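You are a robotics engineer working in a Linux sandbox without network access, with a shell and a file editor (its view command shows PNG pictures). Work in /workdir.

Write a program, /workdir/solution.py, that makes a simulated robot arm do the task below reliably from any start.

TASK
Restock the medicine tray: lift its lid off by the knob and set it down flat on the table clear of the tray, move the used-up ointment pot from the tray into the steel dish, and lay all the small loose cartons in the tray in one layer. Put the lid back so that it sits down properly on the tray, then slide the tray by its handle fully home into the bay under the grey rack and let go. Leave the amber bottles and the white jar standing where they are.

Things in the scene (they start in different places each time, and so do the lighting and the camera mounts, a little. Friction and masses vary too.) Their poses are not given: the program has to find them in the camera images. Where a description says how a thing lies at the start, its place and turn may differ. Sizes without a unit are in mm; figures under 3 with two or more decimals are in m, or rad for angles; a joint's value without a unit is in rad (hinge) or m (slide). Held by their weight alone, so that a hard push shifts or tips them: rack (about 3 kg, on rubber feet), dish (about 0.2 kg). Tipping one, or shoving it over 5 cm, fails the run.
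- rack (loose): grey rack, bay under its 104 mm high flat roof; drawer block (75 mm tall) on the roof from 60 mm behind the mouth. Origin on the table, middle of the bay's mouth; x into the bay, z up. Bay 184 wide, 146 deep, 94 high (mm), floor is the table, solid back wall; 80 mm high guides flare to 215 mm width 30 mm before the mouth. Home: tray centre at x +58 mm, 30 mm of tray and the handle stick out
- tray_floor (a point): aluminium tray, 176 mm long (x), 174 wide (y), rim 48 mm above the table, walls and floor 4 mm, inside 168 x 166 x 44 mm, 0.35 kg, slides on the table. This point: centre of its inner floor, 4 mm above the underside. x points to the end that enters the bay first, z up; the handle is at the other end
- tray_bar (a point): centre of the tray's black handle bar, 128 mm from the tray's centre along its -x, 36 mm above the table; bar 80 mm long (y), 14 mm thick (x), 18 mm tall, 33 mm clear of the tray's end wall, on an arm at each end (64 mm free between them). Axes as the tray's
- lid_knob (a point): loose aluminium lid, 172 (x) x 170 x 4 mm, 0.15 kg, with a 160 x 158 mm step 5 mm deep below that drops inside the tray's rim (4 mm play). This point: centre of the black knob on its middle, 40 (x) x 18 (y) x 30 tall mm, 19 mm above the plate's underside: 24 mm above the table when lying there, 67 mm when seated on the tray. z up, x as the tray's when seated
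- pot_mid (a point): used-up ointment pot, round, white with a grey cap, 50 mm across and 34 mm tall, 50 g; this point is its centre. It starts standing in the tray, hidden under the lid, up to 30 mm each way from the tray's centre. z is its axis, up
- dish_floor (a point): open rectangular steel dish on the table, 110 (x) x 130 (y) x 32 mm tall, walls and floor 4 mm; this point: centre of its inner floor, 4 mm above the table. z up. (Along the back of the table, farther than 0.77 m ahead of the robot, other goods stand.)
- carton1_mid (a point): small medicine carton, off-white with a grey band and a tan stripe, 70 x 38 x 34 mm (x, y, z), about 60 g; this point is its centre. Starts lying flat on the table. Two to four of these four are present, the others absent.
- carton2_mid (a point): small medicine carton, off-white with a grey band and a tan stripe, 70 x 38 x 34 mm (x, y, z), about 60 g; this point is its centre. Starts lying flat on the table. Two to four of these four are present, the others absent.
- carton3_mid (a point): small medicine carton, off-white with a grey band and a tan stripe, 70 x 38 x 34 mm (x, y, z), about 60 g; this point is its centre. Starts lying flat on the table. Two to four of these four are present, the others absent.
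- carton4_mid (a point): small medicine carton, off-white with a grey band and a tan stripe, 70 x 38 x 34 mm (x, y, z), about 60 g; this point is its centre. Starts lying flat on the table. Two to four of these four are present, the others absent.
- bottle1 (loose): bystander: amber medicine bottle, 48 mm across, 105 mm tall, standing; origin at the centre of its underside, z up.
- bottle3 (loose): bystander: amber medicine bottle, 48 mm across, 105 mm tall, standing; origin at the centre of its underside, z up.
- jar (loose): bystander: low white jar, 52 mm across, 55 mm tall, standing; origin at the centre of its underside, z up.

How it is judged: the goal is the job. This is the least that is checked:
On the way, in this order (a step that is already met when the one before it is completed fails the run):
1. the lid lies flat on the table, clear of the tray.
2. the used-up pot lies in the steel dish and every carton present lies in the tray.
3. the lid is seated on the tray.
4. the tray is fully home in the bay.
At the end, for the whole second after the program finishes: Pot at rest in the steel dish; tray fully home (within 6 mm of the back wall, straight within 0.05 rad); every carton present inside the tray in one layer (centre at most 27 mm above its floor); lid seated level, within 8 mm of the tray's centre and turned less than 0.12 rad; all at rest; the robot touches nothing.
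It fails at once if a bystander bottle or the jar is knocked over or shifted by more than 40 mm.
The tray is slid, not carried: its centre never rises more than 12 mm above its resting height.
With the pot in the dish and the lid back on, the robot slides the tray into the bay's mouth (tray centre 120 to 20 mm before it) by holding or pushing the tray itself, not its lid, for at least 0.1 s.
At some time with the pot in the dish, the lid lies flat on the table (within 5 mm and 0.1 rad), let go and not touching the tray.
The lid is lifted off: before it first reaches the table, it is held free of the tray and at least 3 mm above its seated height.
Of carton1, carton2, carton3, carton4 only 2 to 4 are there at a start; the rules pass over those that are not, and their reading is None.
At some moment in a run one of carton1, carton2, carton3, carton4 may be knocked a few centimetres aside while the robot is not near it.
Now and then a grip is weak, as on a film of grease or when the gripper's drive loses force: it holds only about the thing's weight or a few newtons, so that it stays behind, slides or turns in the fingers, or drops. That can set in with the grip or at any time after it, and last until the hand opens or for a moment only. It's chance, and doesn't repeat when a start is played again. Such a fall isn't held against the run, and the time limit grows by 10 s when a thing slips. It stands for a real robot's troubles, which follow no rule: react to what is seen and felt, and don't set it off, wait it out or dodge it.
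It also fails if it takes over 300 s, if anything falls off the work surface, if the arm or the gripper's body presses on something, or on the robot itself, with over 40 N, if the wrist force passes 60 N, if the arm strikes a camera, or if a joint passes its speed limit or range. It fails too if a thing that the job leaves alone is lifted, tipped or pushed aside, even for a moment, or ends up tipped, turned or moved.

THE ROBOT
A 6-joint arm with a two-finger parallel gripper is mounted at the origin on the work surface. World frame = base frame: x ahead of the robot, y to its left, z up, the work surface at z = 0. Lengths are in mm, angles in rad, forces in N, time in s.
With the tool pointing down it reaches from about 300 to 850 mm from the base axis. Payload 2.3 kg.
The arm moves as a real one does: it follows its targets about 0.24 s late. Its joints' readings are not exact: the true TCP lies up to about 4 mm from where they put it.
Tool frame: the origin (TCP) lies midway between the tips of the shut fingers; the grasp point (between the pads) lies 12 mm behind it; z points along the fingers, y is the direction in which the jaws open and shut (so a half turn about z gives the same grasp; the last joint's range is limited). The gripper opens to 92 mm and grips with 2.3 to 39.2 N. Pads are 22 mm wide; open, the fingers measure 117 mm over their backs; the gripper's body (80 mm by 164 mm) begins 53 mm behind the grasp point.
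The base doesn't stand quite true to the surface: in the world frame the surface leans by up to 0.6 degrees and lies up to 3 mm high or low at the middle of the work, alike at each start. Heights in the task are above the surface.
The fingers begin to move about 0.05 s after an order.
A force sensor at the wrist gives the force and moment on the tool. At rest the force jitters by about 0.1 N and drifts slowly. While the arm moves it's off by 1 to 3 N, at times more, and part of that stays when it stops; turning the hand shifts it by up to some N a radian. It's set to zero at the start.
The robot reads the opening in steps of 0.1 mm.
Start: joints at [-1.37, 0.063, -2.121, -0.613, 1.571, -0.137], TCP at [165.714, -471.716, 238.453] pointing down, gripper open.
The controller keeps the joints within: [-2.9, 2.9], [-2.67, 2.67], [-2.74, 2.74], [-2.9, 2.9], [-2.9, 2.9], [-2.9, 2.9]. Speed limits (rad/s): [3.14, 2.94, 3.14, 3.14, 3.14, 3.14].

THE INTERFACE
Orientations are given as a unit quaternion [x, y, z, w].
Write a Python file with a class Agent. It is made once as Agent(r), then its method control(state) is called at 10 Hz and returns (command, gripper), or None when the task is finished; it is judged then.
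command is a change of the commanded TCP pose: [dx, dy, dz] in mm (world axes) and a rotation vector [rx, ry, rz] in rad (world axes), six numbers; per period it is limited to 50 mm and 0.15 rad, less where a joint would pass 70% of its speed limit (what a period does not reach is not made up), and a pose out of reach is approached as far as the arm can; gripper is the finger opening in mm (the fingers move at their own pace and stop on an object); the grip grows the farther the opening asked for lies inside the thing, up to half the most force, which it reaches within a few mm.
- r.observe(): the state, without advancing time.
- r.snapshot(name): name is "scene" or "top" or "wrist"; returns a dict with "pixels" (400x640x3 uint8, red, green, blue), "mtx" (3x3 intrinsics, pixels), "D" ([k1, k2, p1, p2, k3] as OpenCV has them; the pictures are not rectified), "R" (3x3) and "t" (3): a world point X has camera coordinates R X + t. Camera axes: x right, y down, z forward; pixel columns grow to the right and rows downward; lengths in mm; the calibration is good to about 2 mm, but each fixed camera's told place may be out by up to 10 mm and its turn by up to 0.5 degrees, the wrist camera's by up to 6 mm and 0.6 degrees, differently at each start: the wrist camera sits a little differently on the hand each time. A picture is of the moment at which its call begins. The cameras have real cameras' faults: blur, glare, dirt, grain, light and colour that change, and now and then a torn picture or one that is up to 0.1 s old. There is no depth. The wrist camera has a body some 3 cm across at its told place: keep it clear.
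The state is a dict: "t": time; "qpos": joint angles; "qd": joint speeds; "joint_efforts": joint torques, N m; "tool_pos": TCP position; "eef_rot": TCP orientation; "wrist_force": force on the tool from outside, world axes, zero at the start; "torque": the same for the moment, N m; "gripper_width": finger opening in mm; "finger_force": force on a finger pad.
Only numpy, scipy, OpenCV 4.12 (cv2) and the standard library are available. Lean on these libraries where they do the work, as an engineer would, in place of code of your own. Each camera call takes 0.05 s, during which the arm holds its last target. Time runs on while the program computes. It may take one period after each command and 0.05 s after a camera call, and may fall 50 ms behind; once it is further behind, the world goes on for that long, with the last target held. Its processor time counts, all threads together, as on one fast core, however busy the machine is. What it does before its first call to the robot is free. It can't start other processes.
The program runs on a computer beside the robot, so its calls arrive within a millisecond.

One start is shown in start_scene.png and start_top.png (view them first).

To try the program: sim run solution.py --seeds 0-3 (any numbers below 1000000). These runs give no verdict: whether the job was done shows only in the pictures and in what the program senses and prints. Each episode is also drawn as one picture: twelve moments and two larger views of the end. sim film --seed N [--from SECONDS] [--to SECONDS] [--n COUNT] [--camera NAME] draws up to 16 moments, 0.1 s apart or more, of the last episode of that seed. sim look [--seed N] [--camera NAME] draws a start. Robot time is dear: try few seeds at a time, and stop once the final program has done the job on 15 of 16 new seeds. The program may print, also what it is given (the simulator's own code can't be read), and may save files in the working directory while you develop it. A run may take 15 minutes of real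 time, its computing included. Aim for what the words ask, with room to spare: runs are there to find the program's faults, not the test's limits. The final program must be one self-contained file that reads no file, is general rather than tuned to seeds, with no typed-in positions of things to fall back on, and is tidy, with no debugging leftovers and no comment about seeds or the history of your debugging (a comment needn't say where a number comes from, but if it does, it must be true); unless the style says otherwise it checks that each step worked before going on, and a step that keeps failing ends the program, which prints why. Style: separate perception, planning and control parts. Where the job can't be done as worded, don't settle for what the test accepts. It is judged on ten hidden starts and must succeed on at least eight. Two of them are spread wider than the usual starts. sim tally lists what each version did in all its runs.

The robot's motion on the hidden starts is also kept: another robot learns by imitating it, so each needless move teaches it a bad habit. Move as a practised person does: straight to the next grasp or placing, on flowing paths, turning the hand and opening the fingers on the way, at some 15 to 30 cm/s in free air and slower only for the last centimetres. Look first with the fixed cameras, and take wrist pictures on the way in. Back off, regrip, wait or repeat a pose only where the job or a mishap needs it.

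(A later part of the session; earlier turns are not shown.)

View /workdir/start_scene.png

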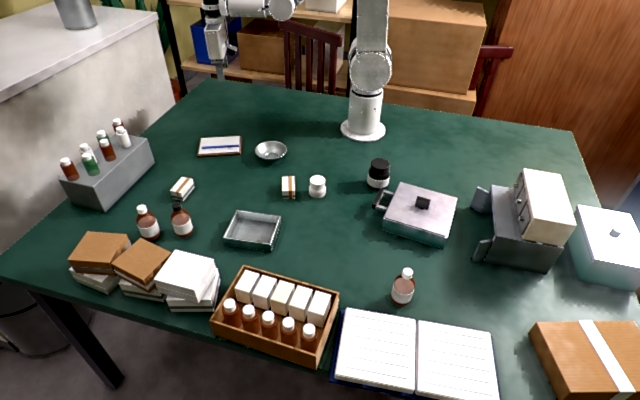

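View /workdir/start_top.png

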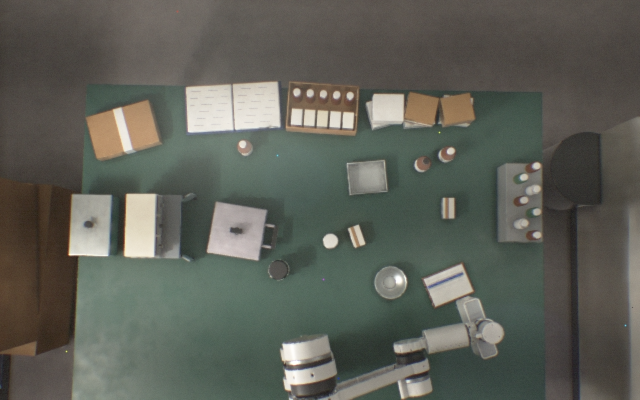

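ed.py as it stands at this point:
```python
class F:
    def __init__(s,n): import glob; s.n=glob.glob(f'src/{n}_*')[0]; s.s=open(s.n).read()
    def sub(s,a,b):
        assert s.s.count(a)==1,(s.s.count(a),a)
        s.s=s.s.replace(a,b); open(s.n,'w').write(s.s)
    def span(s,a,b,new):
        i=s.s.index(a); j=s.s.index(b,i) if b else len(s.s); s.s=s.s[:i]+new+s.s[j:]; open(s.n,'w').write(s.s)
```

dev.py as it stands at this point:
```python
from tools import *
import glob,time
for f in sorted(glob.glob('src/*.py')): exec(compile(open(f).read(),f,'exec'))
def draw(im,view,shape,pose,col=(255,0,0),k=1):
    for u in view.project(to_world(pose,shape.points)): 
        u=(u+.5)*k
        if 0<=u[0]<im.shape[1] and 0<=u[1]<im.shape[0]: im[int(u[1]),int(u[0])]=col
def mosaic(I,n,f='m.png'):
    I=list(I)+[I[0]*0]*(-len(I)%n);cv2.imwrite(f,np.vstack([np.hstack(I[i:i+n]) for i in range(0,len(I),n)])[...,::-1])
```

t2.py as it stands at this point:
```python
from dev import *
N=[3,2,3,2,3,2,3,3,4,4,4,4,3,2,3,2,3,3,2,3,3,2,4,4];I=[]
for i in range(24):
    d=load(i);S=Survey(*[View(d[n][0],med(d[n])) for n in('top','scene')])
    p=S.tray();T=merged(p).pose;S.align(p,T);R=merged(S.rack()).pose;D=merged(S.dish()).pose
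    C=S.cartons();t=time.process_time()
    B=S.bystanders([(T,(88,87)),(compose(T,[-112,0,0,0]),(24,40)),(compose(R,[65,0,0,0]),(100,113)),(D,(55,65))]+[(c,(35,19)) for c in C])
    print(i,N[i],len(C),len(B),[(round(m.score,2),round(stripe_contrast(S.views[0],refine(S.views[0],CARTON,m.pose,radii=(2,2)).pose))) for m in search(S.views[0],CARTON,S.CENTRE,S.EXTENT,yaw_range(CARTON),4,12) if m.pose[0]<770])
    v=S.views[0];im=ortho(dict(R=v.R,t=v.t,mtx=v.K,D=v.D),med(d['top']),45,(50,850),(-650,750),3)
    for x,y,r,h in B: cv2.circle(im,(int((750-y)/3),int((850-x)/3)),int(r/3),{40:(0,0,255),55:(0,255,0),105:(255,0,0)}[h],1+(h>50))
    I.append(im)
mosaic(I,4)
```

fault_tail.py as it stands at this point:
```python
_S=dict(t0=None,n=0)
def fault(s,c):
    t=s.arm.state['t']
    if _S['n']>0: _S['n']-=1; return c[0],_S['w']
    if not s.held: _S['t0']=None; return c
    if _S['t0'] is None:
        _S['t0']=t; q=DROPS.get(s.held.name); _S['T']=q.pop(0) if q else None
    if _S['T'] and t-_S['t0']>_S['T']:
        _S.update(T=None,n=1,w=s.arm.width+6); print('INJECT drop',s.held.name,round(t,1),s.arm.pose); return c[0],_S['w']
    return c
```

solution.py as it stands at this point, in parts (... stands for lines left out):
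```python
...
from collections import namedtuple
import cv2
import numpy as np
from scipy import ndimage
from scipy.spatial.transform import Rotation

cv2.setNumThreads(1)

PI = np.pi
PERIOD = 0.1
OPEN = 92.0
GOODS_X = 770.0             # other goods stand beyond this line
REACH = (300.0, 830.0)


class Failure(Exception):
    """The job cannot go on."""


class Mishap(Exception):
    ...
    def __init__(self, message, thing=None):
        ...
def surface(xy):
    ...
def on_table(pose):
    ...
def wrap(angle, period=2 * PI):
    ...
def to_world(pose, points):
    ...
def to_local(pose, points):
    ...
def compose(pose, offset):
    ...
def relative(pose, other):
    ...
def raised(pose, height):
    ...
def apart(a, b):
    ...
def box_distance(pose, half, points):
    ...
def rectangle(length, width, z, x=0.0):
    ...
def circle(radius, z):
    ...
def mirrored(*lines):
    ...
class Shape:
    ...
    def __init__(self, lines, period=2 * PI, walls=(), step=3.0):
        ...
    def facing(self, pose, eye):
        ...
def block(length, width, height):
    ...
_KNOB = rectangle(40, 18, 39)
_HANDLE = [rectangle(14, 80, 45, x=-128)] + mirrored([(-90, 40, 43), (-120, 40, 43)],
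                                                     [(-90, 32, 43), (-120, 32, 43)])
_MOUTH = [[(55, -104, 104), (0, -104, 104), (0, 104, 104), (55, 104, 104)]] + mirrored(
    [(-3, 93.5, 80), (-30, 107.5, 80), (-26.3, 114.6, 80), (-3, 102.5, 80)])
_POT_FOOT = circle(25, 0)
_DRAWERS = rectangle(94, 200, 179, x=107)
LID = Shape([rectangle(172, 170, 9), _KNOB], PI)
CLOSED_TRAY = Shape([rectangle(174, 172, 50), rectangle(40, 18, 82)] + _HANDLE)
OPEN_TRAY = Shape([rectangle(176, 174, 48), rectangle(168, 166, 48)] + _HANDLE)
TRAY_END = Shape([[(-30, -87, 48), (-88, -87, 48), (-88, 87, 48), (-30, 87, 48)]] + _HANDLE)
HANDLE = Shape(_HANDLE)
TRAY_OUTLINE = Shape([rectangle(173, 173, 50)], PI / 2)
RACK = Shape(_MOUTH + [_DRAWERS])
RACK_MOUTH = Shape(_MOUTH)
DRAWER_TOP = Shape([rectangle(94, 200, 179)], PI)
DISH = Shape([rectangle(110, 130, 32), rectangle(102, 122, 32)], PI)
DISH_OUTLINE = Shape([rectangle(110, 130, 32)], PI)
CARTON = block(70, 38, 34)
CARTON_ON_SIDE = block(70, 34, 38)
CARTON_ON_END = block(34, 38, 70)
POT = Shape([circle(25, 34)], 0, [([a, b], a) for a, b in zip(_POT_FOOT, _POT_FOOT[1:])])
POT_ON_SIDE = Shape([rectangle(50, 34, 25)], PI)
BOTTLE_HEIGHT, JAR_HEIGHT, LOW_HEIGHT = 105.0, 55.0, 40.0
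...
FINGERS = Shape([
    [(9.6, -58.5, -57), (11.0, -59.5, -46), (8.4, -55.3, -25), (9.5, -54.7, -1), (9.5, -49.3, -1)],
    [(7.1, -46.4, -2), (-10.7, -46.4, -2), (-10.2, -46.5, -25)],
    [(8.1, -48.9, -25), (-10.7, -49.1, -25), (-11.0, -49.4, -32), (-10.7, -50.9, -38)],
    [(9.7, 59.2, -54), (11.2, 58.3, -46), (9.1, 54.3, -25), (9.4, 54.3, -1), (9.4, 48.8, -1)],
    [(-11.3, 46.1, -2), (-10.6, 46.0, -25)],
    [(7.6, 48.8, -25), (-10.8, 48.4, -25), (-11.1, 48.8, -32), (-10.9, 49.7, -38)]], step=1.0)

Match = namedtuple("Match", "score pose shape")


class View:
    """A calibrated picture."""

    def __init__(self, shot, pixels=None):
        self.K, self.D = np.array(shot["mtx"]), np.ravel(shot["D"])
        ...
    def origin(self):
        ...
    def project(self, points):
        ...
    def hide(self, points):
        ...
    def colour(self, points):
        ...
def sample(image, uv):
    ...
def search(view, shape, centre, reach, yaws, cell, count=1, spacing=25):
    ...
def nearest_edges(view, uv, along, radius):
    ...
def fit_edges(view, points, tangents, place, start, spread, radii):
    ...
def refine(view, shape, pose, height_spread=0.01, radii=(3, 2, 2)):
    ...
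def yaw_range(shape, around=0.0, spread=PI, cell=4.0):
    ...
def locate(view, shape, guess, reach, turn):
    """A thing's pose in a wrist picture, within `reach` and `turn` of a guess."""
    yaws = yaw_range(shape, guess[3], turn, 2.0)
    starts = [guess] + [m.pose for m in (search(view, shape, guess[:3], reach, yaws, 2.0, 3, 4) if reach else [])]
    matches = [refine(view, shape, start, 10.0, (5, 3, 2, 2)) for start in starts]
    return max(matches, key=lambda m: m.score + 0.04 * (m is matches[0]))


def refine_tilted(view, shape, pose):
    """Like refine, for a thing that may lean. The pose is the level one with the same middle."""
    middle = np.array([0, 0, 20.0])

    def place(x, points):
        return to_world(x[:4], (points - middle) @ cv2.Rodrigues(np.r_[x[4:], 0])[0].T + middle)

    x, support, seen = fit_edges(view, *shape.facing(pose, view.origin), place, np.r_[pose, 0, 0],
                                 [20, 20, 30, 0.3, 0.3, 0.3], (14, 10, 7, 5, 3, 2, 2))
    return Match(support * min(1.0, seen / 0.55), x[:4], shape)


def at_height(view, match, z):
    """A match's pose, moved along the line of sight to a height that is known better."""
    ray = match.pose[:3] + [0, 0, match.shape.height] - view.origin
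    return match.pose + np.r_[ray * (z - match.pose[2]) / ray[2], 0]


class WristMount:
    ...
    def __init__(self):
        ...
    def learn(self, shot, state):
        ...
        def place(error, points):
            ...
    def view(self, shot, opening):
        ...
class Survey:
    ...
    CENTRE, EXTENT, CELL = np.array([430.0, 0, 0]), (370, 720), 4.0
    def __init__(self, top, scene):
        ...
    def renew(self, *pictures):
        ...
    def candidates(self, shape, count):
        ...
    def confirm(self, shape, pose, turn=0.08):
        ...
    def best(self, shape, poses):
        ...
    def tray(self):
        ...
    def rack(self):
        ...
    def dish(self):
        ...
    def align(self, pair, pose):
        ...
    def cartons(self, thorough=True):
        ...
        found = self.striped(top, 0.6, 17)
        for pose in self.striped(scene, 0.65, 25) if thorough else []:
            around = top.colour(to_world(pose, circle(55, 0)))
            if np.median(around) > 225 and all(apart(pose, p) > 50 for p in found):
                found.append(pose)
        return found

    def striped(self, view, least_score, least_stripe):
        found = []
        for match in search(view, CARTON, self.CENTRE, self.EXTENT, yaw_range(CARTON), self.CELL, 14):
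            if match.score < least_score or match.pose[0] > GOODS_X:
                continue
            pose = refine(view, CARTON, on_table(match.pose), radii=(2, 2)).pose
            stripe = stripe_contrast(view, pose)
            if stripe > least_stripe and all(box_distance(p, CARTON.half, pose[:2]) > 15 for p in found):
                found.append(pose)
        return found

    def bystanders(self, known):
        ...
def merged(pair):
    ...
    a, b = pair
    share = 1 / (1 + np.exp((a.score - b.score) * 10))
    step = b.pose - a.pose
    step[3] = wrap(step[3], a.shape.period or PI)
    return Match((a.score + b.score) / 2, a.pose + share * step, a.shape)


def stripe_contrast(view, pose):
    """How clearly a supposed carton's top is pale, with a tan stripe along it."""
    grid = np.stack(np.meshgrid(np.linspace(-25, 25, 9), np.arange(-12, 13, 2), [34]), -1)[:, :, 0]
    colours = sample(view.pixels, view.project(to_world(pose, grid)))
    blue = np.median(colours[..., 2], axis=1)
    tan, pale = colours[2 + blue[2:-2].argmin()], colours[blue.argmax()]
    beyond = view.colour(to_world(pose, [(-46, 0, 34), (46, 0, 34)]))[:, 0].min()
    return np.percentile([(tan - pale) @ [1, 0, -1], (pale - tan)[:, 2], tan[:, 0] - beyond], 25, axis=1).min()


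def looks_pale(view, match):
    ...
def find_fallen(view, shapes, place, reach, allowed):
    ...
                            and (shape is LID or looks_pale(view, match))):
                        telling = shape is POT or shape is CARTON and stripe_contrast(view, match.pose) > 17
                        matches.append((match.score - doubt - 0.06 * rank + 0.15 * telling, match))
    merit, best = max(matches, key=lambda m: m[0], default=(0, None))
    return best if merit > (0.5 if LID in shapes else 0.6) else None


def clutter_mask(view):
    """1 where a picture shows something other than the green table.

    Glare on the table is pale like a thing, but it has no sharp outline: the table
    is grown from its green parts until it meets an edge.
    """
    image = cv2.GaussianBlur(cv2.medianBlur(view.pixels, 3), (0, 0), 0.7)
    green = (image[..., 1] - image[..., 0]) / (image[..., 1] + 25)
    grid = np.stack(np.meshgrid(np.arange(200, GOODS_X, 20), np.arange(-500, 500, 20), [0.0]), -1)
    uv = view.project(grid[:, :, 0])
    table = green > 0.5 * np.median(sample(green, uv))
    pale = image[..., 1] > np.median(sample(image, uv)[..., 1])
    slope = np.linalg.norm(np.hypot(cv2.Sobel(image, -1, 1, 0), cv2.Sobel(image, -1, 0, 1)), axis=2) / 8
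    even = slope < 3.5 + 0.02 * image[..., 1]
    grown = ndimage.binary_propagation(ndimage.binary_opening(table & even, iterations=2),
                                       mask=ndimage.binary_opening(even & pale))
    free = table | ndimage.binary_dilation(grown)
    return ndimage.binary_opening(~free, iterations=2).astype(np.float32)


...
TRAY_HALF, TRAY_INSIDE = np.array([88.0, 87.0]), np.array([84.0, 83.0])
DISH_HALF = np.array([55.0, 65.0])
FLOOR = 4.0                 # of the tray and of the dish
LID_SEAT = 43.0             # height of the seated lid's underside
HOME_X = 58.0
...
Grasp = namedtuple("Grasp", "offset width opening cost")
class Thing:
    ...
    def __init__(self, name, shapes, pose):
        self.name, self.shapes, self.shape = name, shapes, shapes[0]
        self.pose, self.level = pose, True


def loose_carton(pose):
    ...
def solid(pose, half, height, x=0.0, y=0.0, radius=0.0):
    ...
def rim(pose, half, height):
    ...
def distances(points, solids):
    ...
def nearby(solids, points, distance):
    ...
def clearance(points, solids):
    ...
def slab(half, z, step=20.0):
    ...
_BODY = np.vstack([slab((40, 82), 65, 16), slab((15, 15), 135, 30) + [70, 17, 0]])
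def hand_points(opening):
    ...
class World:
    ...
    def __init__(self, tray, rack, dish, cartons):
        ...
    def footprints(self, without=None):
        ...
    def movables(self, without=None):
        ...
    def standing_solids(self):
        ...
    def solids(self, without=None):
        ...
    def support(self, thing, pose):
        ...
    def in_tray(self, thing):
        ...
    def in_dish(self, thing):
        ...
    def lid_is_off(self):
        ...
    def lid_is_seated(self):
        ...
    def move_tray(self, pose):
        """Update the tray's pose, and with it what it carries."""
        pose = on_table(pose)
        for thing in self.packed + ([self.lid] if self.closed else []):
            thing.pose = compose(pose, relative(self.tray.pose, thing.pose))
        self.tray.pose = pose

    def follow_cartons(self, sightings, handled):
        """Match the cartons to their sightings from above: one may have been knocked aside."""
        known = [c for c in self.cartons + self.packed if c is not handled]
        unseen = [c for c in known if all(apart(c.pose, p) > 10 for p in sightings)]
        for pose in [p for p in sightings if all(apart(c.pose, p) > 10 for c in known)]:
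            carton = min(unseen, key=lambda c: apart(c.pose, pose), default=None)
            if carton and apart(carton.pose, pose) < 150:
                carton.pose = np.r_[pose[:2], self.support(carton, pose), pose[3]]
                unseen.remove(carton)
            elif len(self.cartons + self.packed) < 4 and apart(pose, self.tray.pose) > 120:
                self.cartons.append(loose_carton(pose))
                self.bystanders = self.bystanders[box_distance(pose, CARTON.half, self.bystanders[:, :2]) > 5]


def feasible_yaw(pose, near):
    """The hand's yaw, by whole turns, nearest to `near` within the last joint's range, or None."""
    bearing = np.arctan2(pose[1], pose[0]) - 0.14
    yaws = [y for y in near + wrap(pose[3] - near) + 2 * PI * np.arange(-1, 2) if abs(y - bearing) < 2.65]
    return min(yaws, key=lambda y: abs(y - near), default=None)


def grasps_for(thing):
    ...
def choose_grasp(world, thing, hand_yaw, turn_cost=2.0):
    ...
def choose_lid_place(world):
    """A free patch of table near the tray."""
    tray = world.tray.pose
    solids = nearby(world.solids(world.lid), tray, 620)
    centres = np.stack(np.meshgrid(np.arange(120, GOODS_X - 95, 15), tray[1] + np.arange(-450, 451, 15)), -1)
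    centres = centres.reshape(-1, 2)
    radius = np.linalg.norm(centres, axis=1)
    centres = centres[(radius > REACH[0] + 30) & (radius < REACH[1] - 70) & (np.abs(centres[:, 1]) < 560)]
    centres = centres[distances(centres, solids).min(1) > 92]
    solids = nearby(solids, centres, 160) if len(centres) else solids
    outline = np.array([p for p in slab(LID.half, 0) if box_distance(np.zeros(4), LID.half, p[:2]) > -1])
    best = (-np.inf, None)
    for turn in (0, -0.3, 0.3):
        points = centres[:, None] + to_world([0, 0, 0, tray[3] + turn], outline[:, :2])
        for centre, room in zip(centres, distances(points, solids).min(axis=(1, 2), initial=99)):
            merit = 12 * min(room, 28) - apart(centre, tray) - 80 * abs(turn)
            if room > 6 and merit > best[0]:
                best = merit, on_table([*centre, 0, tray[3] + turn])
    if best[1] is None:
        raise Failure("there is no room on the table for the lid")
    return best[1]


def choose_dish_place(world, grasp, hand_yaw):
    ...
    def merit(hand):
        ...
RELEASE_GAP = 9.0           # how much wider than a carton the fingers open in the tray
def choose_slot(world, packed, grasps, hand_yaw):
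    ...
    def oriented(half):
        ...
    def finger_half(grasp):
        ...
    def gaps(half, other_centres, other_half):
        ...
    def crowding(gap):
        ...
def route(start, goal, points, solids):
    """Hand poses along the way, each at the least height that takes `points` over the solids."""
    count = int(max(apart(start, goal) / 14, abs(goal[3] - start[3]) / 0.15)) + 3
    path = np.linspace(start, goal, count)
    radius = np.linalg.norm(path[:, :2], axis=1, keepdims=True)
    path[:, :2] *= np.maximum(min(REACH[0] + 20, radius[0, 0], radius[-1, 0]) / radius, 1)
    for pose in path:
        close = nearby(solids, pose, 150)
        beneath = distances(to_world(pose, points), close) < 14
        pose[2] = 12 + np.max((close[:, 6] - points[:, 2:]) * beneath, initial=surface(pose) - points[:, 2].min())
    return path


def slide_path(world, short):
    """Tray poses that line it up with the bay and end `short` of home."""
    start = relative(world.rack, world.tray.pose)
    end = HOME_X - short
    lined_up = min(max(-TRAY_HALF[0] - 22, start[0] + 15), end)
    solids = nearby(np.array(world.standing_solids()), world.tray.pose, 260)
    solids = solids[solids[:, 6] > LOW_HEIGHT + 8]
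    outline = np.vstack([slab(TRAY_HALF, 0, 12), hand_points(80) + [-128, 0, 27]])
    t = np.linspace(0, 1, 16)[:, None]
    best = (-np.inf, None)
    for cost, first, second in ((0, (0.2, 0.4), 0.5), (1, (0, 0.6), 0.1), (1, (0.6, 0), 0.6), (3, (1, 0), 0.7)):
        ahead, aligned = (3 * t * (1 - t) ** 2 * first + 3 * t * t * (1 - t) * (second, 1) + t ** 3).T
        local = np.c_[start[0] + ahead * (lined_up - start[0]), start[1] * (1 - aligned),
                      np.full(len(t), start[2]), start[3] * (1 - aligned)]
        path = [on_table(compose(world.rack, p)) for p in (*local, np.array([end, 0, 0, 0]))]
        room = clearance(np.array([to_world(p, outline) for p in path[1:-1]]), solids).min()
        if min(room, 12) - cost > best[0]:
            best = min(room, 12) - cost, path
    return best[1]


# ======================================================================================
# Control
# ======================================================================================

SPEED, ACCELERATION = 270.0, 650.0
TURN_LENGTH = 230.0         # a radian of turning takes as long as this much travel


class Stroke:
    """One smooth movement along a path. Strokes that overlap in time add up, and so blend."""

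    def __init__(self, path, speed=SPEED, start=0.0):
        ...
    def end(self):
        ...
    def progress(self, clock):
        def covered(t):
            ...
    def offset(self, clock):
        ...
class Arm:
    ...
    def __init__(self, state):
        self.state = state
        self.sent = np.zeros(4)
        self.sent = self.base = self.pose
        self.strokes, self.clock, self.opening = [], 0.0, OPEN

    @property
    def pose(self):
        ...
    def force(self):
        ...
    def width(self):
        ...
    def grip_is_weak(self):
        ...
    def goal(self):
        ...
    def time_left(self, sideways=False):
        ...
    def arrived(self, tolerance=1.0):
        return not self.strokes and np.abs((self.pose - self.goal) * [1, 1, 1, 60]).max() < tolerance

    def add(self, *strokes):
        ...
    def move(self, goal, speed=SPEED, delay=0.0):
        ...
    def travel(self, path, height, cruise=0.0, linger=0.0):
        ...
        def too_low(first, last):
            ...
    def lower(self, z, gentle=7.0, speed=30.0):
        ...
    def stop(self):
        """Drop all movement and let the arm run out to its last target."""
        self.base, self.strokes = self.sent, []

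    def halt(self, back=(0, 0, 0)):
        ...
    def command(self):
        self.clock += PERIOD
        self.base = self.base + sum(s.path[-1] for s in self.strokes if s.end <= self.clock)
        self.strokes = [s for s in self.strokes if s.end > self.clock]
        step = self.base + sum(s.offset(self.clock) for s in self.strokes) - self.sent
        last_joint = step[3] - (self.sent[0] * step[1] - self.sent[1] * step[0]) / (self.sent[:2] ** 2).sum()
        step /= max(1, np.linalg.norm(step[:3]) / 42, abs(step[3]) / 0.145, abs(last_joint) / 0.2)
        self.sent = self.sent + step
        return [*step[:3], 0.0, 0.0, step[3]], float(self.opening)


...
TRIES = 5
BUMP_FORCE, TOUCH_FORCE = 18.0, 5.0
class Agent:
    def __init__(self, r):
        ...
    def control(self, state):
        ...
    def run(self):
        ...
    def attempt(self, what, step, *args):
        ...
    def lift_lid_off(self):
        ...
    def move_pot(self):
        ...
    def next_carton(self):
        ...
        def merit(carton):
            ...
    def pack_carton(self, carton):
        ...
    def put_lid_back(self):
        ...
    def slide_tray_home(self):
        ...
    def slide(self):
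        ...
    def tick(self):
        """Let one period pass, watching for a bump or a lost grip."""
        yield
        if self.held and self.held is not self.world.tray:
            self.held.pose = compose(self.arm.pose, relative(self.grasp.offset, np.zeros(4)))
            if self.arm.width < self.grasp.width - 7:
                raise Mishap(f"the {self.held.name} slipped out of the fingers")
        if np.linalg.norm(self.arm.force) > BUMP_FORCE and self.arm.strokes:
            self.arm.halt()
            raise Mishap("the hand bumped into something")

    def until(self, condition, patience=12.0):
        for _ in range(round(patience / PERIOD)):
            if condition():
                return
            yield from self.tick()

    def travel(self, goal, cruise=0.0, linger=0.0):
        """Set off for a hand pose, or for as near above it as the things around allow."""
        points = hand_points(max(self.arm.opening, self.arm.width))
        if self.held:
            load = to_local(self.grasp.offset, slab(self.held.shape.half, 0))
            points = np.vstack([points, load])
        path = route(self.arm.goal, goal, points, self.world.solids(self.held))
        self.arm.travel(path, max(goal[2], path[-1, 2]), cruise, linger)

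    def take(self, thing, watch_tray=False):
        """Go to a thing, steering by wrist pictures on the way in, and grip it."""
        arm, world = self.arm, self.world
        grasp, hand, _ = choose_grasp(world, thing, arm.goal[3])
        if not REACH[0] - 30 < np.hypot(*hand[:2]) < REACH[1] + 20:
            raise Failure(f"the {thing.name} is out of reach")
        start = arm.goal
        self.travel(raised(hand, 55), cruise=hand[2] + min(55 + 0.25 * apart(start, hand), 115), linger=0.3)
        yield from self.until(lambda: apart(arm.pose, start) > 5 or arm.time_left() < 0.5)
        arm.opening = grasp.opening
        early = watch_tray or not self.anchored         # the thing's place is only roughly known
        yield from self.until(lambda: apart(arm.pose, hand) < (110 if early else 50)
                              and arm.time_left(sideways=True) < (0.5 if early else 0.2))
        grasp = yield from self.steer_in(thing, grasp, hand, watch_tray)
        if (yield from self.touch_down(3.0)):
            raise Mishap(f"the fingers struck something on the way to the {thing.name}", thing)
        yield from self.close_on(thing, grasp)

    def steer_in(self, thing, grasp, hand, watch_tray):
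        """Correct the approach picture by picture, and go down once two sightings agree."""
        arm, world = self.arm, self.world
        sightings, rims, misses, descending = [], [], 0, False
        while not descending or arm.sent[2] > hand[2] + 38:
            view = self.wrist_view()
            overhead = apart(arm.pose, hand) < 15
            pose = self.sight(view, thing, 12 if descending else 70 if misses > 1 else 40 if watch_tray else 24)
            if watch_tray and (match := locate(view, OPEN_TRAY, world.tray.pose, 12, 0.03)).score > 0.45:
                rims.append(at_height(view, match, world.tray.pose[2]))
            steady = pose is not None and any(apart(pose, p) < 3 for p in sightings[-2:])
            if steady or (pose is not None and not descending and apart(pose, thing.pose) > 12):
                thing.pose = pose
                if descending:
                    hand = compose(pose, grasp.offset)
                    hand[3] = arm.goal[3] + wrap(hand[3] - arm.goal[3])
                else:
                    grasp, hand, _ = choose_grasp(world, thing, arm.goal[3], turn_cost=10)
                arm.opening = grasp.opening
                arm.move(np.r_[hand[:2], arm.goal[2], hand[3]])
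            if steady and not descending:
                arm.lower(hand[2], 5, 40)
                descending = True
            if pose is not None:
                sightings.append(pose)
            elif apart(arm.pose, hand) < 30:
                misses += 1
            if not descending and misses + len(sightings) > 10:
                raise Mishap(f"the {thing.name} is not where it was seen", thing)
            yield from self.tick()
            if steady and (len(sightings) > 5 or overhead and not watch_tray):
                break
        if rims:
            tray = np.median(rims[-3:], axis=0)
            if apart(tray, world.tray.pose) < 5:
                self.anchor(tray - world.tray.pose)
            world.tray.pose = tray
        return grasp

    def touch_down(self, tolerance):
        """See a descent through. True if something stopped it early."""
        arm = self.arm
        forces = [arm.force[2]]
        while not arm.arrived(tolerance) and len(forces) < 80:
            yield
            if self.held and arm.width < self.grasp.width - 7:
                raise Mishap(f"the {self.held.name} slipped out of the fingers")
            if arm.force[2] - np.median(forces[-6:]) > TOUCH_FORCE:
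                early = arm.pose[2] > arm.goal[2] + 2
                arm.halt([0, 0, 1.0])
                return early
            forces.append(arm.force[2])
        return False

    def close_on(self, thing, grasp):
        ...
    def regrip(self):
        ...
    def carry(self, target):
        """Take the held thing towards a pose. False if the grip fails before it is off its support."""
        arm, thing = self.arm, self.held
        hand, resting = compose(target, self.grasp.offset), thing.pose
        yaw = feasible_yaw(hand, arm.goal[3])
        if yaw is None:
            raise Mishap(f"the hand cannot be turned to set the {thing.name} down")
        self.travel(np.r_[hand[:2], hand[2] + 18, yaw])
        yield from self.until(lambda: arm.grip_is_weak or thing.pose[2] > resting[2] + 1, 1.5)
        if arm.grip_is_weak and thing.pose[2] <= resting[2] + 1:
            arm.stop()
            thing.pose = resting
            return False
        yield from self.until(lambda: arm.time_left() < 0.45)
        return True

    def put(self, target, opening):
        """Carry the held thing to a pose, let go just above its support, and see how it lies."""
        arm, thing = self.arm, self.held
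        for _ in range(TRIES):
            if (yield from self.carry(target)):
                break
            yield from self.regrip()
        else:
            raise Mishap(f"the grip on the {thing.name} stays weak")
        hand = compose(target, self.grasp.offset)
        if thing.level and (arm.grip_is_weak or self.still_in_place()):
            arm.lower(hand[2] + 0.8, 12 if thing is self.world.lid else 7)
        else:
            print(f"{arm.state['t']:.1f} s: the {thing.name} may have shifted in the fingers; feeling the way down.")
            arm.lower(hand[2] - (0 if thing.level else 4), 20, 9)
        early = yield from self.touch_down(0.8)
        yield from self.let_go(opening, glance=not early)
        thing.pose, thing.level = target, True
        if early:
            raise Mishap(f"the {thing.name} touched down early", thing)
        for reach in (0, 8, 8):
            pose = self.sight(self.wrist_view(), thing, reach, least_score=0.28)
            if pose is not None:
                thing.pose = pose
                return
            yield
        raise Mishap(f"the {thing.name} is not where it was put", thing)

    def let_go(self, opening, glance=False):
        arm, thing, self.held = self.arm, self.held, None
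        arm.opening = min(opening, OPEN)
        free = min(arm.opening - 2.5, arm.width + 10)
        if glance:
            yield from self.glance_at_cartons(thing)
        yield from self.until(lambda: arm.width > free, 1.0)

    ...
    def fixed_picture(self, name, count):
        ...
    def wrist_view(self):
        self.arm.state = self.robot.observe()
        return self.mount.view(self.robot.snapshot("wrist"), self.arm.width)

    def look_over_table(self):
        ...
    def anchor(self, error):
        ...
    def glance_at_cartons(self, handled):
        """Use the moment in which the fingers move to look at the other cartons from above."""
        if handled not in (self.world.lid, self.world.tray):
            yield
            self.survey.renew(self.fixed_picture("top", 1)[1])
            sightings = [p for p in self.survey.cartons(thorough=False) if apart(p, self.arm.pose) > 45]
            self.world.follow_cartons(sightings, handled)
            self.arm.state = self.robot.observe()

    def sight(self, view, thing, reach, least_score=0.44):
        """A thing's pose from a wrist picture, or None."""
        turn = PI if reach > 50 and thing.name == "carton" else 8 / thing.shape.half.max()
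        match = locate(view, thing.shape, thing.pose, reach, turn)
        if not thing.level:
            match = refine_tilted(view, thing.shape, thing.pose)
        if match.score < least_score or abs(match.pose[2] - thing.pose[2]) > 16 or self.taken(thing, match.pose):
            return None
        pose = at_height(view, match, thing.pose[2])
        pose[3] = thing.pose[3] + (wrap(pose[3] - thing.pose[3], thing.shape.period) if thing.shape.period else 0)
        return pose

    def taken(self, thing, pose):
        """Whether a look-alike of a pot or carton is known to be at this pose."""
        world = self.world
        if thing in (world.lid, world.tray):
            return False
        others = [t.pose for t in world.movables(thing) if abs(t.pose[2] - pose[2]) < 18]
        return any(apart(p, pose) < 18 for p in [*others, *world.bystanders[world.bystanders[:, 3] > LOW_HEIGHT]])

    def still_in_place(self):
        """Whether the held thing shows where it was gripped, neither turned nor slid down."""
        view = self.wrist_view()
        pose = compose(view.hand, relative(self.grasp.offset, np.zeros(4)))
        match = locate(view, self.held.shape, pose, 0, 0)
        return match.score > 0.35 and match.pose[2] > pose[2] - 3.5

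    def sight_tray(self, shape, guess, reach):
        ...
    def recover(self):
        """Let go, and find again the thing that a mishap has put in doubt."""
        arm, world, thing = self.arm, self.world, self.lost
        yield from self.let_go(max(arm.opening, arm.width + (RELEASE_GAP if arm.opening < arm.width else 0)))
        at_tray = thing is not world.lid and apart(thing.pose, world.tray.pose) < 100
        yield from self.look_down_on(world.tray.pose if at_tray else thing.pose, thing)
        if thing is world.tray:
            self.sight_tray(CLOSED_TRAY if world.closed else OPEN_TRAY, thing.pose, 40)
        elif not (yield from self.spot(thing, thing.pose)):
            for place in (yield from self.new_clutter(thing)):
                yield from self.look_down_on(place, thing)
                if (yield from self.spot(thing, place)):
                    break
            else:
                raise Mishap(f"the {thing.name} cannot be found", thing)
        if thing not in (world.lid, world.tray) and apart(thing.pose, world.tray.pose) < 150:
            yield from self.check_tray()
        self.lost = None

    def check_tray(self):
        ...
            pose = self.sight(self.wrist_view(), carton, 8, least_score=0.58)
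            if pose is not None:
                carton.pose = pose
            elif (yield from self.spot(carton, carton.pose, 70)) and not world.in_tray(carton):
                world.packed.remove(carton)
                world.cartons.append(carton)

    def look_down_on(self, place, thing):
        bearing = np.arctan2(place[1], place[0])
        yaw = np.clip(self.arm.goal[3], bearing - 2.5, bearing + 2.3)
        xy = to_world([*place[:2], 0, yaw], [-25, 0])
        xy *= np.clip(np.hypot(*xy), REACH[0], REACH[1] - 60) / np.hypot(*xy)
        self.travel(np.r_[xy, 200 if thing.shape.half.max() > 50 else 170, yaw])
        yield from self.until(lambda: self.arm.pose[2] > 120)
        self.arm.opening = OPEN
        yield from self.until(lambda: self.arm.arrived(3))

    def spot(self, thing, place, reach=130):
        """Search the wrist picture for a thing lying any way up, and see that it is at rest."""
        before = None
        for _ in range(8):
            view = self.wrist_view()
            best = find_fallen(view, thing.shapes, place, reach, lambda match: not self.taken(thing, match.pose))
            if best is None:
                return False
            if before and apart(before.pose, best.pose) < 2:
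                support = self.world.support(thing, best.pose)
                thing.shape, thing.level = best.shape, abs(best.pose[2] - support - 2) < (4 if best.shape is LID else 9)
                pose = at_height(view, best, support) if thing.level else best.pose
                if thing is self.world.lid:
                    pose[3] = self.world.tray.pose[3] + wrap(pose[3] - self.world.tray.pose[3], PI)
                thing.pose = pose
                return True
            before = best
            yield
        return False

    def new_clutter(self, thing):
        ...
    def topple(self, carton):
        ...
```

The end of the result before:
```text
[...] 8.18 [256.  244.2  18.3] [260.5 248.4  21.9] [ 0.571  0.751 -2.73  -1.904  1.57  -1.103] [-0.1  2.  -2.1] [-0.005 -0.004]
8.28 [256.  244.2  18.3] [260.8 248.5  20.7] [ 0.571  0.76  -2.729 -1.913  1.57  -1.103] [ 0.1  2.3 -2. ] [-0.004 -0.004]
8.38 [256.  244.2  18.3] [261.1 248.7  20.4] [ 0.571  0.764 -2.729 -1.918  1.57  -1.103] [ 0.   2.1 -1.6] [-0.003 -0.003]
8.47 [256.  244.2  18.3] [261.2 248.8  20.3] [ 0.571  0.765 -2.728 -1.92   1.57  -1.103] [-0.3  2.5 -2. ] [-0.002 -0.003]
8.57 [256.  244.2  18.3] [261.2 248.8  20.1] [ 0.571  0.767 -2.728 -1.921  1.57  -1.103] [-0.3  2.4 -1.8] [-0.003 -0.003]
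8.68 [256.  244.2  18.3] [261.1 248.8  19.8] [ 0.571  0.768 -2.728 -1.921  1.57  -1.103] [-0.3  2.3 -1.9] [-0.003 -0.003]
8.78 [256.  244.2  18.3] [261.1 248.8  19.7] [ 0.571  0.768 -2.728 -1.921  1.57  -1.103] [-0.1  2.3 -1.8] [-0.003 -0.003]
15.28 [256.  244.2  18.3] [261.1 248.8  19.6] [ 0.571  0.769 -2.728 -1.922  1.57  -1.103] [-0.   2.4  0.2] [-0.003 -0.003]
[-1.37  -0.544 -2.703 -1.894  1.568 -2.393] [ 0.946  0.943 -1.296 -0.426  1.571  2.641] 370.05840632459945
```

```bash
cd /workdir; python3 - <<'E'
from ed import F
f=F('a')
f.sub('REACH = (300.0, 830.0)','REACH = (365.0, 830.0)      # near the table, the elbow is fully folded at the first')
f=F('b')
f.sub('Match = namedtuple("Match", "score pose shape")\n','''Match = namedtuple("Match", "score pose shape lean", defaults=[(0.0, 0.0)])


def leaning(pose, lean, points):
    """Like to_world, for a thing that leans by a rotation vector (x, y) about its middle."""
    middle = np.array([0, 0, 20.0])
    return to_world(pose, (points - middle) @ cv2.Rodrigues(np.r_[lean, 0.0])[0].T + middle)
''')
f.span('def refine_tilted','def at_height','''def refine_leaning(view, shape, pose, lean, radii=(14, 10, 7, 5, 3, 2, 2)):
    """Like refine, for a thing that may not lie flat."""
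    x, support, seen = fit_edges(view, *shape.facing(pose, view.origin), lambda x, p: leaning(x[:4], x[4:], p),
                                 np.r_[pose, lean], [20, 20, 30, 0.3, 0.3, 0.3], radii)
    return Match(support * min(1.0, seen / 0.55), x[:4], shape, x[4:])


''')
f.sub('stripe = stripe_contrast(view, pose)','stripe = min(stripe_contrast(view, match._replace(pose=pose)), end_contrast(view, pose))')
f.span('def stripe_contrast','def clutter_mask','''def top_colours(view, match):
    """Colours on a match's top face: rows across its width, columns along its length."""
    grid = np.stack(np.meshgrid(np.linspace(-0.7, 0.7, 9), np.linspace(-0.64, 0.64, 13), [1]), -1)[:, :, 0]
    points = grid * [*match.shape.half, match.shape.height]
    return sample(view.pixels, view.project(leaning(match.pose, match.lean, points)))


def stripe_contrast(view, match, tan=True):
    """How clearly a supposed carton is pale with a darker stripe, tan or not, all along it."""
    colours = top_colours(view, match)
    blue = np.median(colours[..., 2], axis=1)
    step = colours[blue.argmax()] - colours[2 + blue[2:-2].argmin()]
    return np.percentile([step[:, 2], step[:, 2] - tan * step[:, 0]], 25, axis=1).min()


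def end_contrast(view, pose):
    """How much paler a supposed carton is than the table at one of its ends."""
    beyond = view.colour(to_world(pose, [(-46, 0, 34), (46, 0, 34)]))[:, 0].min()
    return np.percentile(top_colours(view, Match(0, pose, CARTON))[..., 0], 10) - beyond


def likeness(view, match):
    """What a match's colours add to its score, or take from it."""
    if match.shape is LID:
        return 0.1
    red, green, blue = top_colours(view, match).reshape(-1, 3).T
    if np.percentile(red / (green + 1), 25) < 0.8:      # the table shows through it
        return -1.0
    if match.shape is POT:
        return 0.15
    if match.shape is POT_ON_SIDE:
        return -0.08
    if match.shape is CARTON:
        return 0.12 if stripe_contrast(view, match) > 15 else -0.25
    if match.shape is CARTON_ON_SIDE:
        return 0.0 if stripe_contrast(view, match, tan=False) > 15 > stripe_contrast(view, match) else -0.25
    return -0.1 if np.ptp(np.percentile(red - blue, [30, 92])) > 20 else -0.4


def find_fallen(view, shapes, place, reach, allowed):
    """The best match near a place for a thing that may lie any way up, or lean; or None."""
    roughs = [rough for shape in shapes for height in (3, 30)
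              for rough in search(view, shape, np.r_[place[:2], surface(place) + height], reach,
                                  yaw_range(shape, cell=3.0), 3.0, 3 if shape is LID else 10, 20)
              if rough.score > 0.12 and allowed(rough)]

    def merit(match):
        lift = match.pose[2] - surface(match.pose)
        least = np.abs(np.sin(match.lean)) @ match.shape.half[::-1] - 9
        return match.score + likeness(view, match) if least < lift < 70 and allowed(match) else -1.0

    flat = max((refine(view, r.shape, r.pose, 10.0, (6, 4, 3, 2, 2)) for r in roughs), key=merit, default=None)
    if flat is None or merit(flat) > 0.8:
        return flat
    leans = np.array([(0, 0), (1, 0), (-1, 0), (0, 1), (0, -1)]) * (0.28 if LID in shapes else 0.45)
    likely = sorted(roughs, key=lambda r: -r.score - likeness(view, r))[:7]
    leant = max((refine_leaning(view, r.shape, r.pose, lean) for r in likely for lean in leans), key=merit)
    best = leant if merit(leant) > merit(flat) + 0.08 else flat
    return best if merit(best) > 0.62 else None


''')
f.sub('''    def striped(''','''    def behind_arm(self, pose, hand):
        """Whether the arm may cover a place in the top view."""
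        eye = self.views[0].origin
        wrist = hand[:3] + [0, 0, 300]
        arm = np.vstack([np.linspace(hand[:3], wrist, 4), np.linspace(wrist, [0, 0, 400], 12)])
        covered = eye[:2] + (arm - eye)[:, :2] * eye[2] / (eye[2] - arm[:, 2:])
        return np.linalg.norm(covered - pose[:2], axis=1).min() < 105

    def striped(''')
f=F('c')
f.sub('self.pose, self.level = pose, True','self.pose, self.level, self.lean = pose, True, np.zeros(2)\n\n    @property\n    def sag(self):\n        """How far it may reach below its pose."""\n        return 0.0 if self.level else 5 + np.abs(np.sin(self.lean)) @ self.shape.half[::-1]')
f.sub('radius > REACH[0] + 30','radius > REACH[0] + 25')
f.sub('min(REACH[0] + 20, radius','min(REACH[0] + 15, radius')
f.sub('''"""A free patch of table near the tray."""''','''"""A free patch of table near the tray, if possible with nothing tall on the way."""''')
f.sub('''    best = (-np.inf, None)
    for turn in (0, -0.3, 0.3):''','''    tall = nearby(solids[solids[:, 6] > 70], tray, 400)
    best = (-np.inf, None)
    for turn in (0, -0.3, 0.3):''')
f.span('        for centre, room in zip(','            if room > 6','''        rooms = distances(points, solids).min(axis=(1, 2), initial=99)
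        ways = np.linspace(to_world(tray, outline[:, :2]), points, 7)[1:]
        blocked = distances(ways, tall).min(axis=(0, 2, 3), initial=99) < 16
        for centre, room, climb in zip(centres, rooms, blocked):
            merit = 12 * min(room, 28) - apart(centre, tray) - 80 * abs(turn) - 100 * climb
''')
f.span('    def follow_cartons','def feasible_yaw','''    def follow_cartons(self, sightings, hidden):
        """Match the cartons to their sightings from above: one may have been knocked aside."""
        known = self.cartons + self.packed
        unseen = [c for c in known if not hidden(c.pose) and all(apart(c.pose, p) > 15 for p in sightings)]
        for pose in [p for p in sightings if not hidden(p) and all(apart(c.pose, p) > 15 for c in known)]:
            carton = min(unseen, key=lambda c: apart(c.pose, pose), default=None)
            mistaken = box_distance(pose, CARTON.half, self.bystanders[:, :2]) < 0
            if mistaken.any() and len(known) < 4:       # it was taken for a bystander at first
                self.cartons.append(loose_carton(pose))
                self.bystanders = self.bystanders[~mistaken]
            elif carton and apart(carton.pose, pose) < 120:
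                carton.pose = np.r_[pose[:2], self.support(carton, pose), pose[3]]
                unseen.remove(carton)

    def could_be_at(self, thing, pose):
        """False where something else is known to be that may look like a pot or a carton."""
        if thing in (self.lid, self.tray):
            return True
        others = [t.pose for t in self.movables(thing) if abs(t.pose[2] - pose[2]) < 18]
        if apart(pose, to_world(self.tray.pose, [-110, 0])) < 12 or any(apart(p, pose) < 18 for p in others):
            return False
        x, y, radius, _ = self.bystanders.T
        return not ((np.hypot(x - pose[0], y - pose[1]) < 0.7 * radius) & (radius > 20) & (radius < 40)).any()


''')
f=F('d')
f.sub('''self.opening = [], 0.0, OPEN
''','''self.opening = [], 0.0, OPEN
        self.pace = 1.0             # share of the planned speed
        self.idle = 0               # periods since the last movement was ordered
''')
f.sub('''        return not self.strokes and np.abs((self.pose - self.goal) * [1, 1, 1, 60]).max() < tolerance
''','''        error = np.abs((self.pose - self.goal) * [1, 1, 1, 60]).max()
        return not self.strokes and (error < tolerance or self.idle > SETTLED)
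''')
f.sub('TURN_LENGTH = 230.0 ','SETTLED = 10                # periods after which the arm has caught up with its target\nTURN_LENGTH = 230.0 ')
f.sub('''        """Drop all movement and let the arm run out to its last target."""
        self.base, self.strokes = self.sent, []
''','''        """Drop all movement. The arm runs out to its last target, but not downwards."""
        self.base, self.strokes = raised(self.sent, 1.5 * max(self.pose[2] - self.sent[2], 0)), []
''')
f.sub('''        self.clock += PERIOD
''','''        self.clock += PERIOD * self.pace
        self.idle = 0 if self.strokes else self.idle + 1
        if self.idle == SETTLED and not self.arrived(2.5):      # the controller has cut a move short
            self.sent = self.base = self.pose
''')
f=F('e')
f.span('    def taken(','    def still_in_place','')
f.sub('not self.taken(thing, match.pose))','self.world.could_be_at(thing, match.pose))')
f.span('        match = locate(view, thing.shape, thing.pose, reach, turn)','        pose[3] = thing.pose[3] + (wrap','''        if thing.level:
            match = locate(view, thing.shape, thing.pose, reach, turn)
        else:
            match = refine_leaning(view, thing.shape, thing.pose, thing.lean, (7, 5, 3, 2, 2))
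        if (match.score < least_score or abs(match.pose[2] - thing.pose[2]) > 16
                or not self.world.could_be_at(thing, match.pose) or reach > 50 and likeness(view, match) < -0.2):
            return None
        pose = at_height(view, match, thing.pose[2] if thing.level else match.pose[2])
''')
f.span('            sightings = [p for p in self.survey.cartons(th','            self.arm.state = self.robot','''            self.world.follow_cartons(self.survey.cartons(thorough=False),
                                      lambda pose: self.survey.behind_arm(pose, self.arm.pose))
''')
f.span('        if self.held and self.held is not','        if np.linalg.norm(self.arm.force) >','        self.mind_grip()\n')
f.sub('if np.linalg.norm(self.arm.force) > BUMP_FORCE and self.arm.strokes:','if np.linalg.norm(self.arm.force) > BUMP_FORCE and self.arm.force @ (self.arm.sent - self.arm.pose)[:3] < 0:')
f.sub('''            if self.held and arm.width < self.grasp.width - 7:
                raise Mishap(f"the {self.held.name} slipped out of the fingers")
''','            self.mind_grip()\n')
f.sub('    def until(','''    def mind_grip(self):
        """Follow the carried thing. A weak grip may drop it under the hand, so then go down slowly."""
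        arm, thing = self.arm, self.held
        if thing and thing is not self.world.tray:
            thing.pose = compose(arm.pose, relative(self.grasp.offset, np.zeros(4)))
            arm.pace = 0.4 if arm.grip_is_weak and arm.time_left(sideways=True) < 0.6 else 1.0
            if arm.width < self.grasp.width - 3 and arm.grip_is_weak:
                raise Mishap(f"the {thing.name} slipped out of the fingers")

    def until(''')
f.sub('        arm.opening = min(opening, OPEN)\n','        arm.opening, arm.pace = min(opening, OPEN), 1.0\n')
f.sub('slab(self.held.shape.half, 0))','slab(self.held.shape.half, -self.held.sag))')
f.sub('REACH[0] - 30 < np.hypot(*hand[:2]) < REACH[1] + 20','REACH[0] - 8 < np.hypot(*hand[:2]) < REACH[1] + 20')
f.sub('''                arm.lower(hand[2], 5, 40)''','''                arm.lower(hand[2], *((5, 40) if thing.level else (30, 15)))''')
f.sub('(0 if thing.level else 4), 20, 9)','(0 if thing.level else 4), 15 + thing.sag, 10)')
f.sub('hand[2] + 18, yaw','hand[2] + 18 + thing.sag, yaw')
f.sub('np.clip(np.hypot(*xy), REACH[0],','np.clip(np.hypot(*xy), REACH[0] + 15,')
f.sub('200 if thing.shape.half.max() > 50 else 170','200')
f.sub('def look_down_on(self, place, thing)','def look_down_on(self, place)');f.sub('else thing.pose, thing)','else thing.pose)');f.sub('look_down_on(place, thing)','look_down_on(place)')
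f.sub('[-25, 0])','[-15, 0])')
f.sub('reach=130','reach=150')
f.sub('''                thing.pose = pose
                return True''','''                thing.pose, thing.lean = pose, np.array(best.lean)
                return True''')
f.sub('apart(before.pose, best.pose) < 2','apart(before.pose, best.pose) < 4')
E
sed -i "s/w=s.arm.width+6/w=s.arm.width+1.5/" fault_tail.py
cat > t7.py <<'E'
from dev import *
I=[];C=(CARTON,CARTON_ON_SIDE,CARTON_ON_END)
for s,T,sh in ((10,9.54,(LID,)),(10,13.8,(LID,)),(9,8.74,(LID,)),(10,39.85,C),(10,45.56,C),(10,68.4,C),(10,73.69,C),(10,74.26,C),(7,47.02,C),(9,26.3,(POT,POT_ON_SIDE)),(10,27.7,(POT,POT_ON_SIDE)),(16,171.5,C),(10,52.5,C),(9,51.5,C),(10,91,C),(9,68.4,C)):
    L=pickle.load(open(f'data/run{s}.pkl','rb'));t,h,c,vis=min(L['pics'],key=lambda p:abs(p[0]-T))
    im=cv2.imdecode(c['pixels'],1);v=View(c,im);v.visible=cv2.imdecode(vis,0).astype('f4');t0=time.process_time()
    m=find_fallen(v,sh,h,150,lambda m:True)
    print(s,t,m and (round(m.score,2),likeness(v,m),m.pose,sh.index(m.shape),np.array(m.lean)),round(time.process_time()-t0,2))
    if m:
        for u in v.project(leaning(m.pose,m.lean,m.shape.facing(m.pose,v.origin)[0])): cv2.circle(im,(int(u[0]),int(u[1])),1,(255,0,0),-1)
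    I.append(cv2.resize(im,None,fx=.7,fy=.7,interpolation=cv2.INTER_AREA))
mosaic(I,4)
E
OMP_NUM_THREADS=1 python3 t7.py; sed -i 's/,len(B),.*$/,end=" | ")/; /^mosaic/d' t2.py;  OMP_NUM_THREADS=1 python3 t2.py
```

View /workdir/m.png

```text
10 9.5417 (0.57, 0.1, array([397.474, 249.417,  26.628,  -1.407]), 0, array([0., 0.])) 0.39
10 13.6583 (0.92, 0.1, array([395.891, 264.652,  24.005,  -1.437]), 0, array([ 0.008, -0.311])) 0.36
9 8.7417 (0.91, 0.1, array([387.765, 279.165,  45.32 ,  -1.266]), 0, array([ 0.249, -0.337])) 0.37
10 39.85 (0.79, 0.0, array([443.721, -82.628,   2.132,  -0.495]), 1, array([0., 0.])) 0.57
10 45.5583 (0.74, 0.0, array([589.419,  71.078,  31.091,   0.365]), 1, array([0.09 , 0.027])) 0.5
10 68.4 (0.85, 0.0, array([553.743, 132.834,   4.389,   0.02 ]), 1, array([-0.135, -0.063])) 0.56
10 73.6917 (0.64, 0.0, array([556.49 , 106.07 ,  -4.777,   0.013]), 1, array([0., 0.])) 0.54
10 74.2583 None 0.65
7 47.0167 (0.88, 0.12, array([513.92 , 251.025,   3.757,   1.441]), 0, array([0., 0.])) 0.25
9 26.25 (0.88, 0.15, array([588.762, -17.518,   3.187,   0.   ]), 0, array([0., 0.])) 0.12
10 27.7333 (0.76, 0.15, array([514.225, 126.401,   4.31 ,   0.   ]), 0, array([0., 0.])) 0.12
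16 171.2167 (0.81, 0.0, array([ 313.553, -411.208,   38.991,   -1.22 ]), 1, array([-0.514,  0.141])) 0.51
10 52.5833 (0.75, 0.0, array([447.926, -80.221,   7.467,  -0.482]), 1, array([-0.079, -0.01 ])) 0.53
9 51.425 (0.88, 0.12, array([585.582, 207.36 ,   2.635,  -1.393]), 0, array([0., 0.])) 0.28
10 90.825 (0.62, 0.0, array([492.022, 721.657,  31.698,  -1.595]), 1, array([0.122, 0.398])) 0.57
9 68.35 (0.87, 0.12, array([515.103, 190.587,   5.425,   0.167]), 0, array([0., 0.])) 0.26
0 3 3 | 1 2 2 | 2 3 3 | 3 2 2 | 4 3 3 | 5 2 2 | 6 3 3 | 7 3 3 | 8 4 4 | 9 4 4 | 10 4 4 | 11 4 4 | 12 3 3 | 13 2 2 | 14 3 3 | 15 2 2 | 16 3 3 | 17 3 3 | 18 2 2 | 19 3 3 | 20 3 3 | 21 2 2 | 22 4 4 | 23 4 4 |
```

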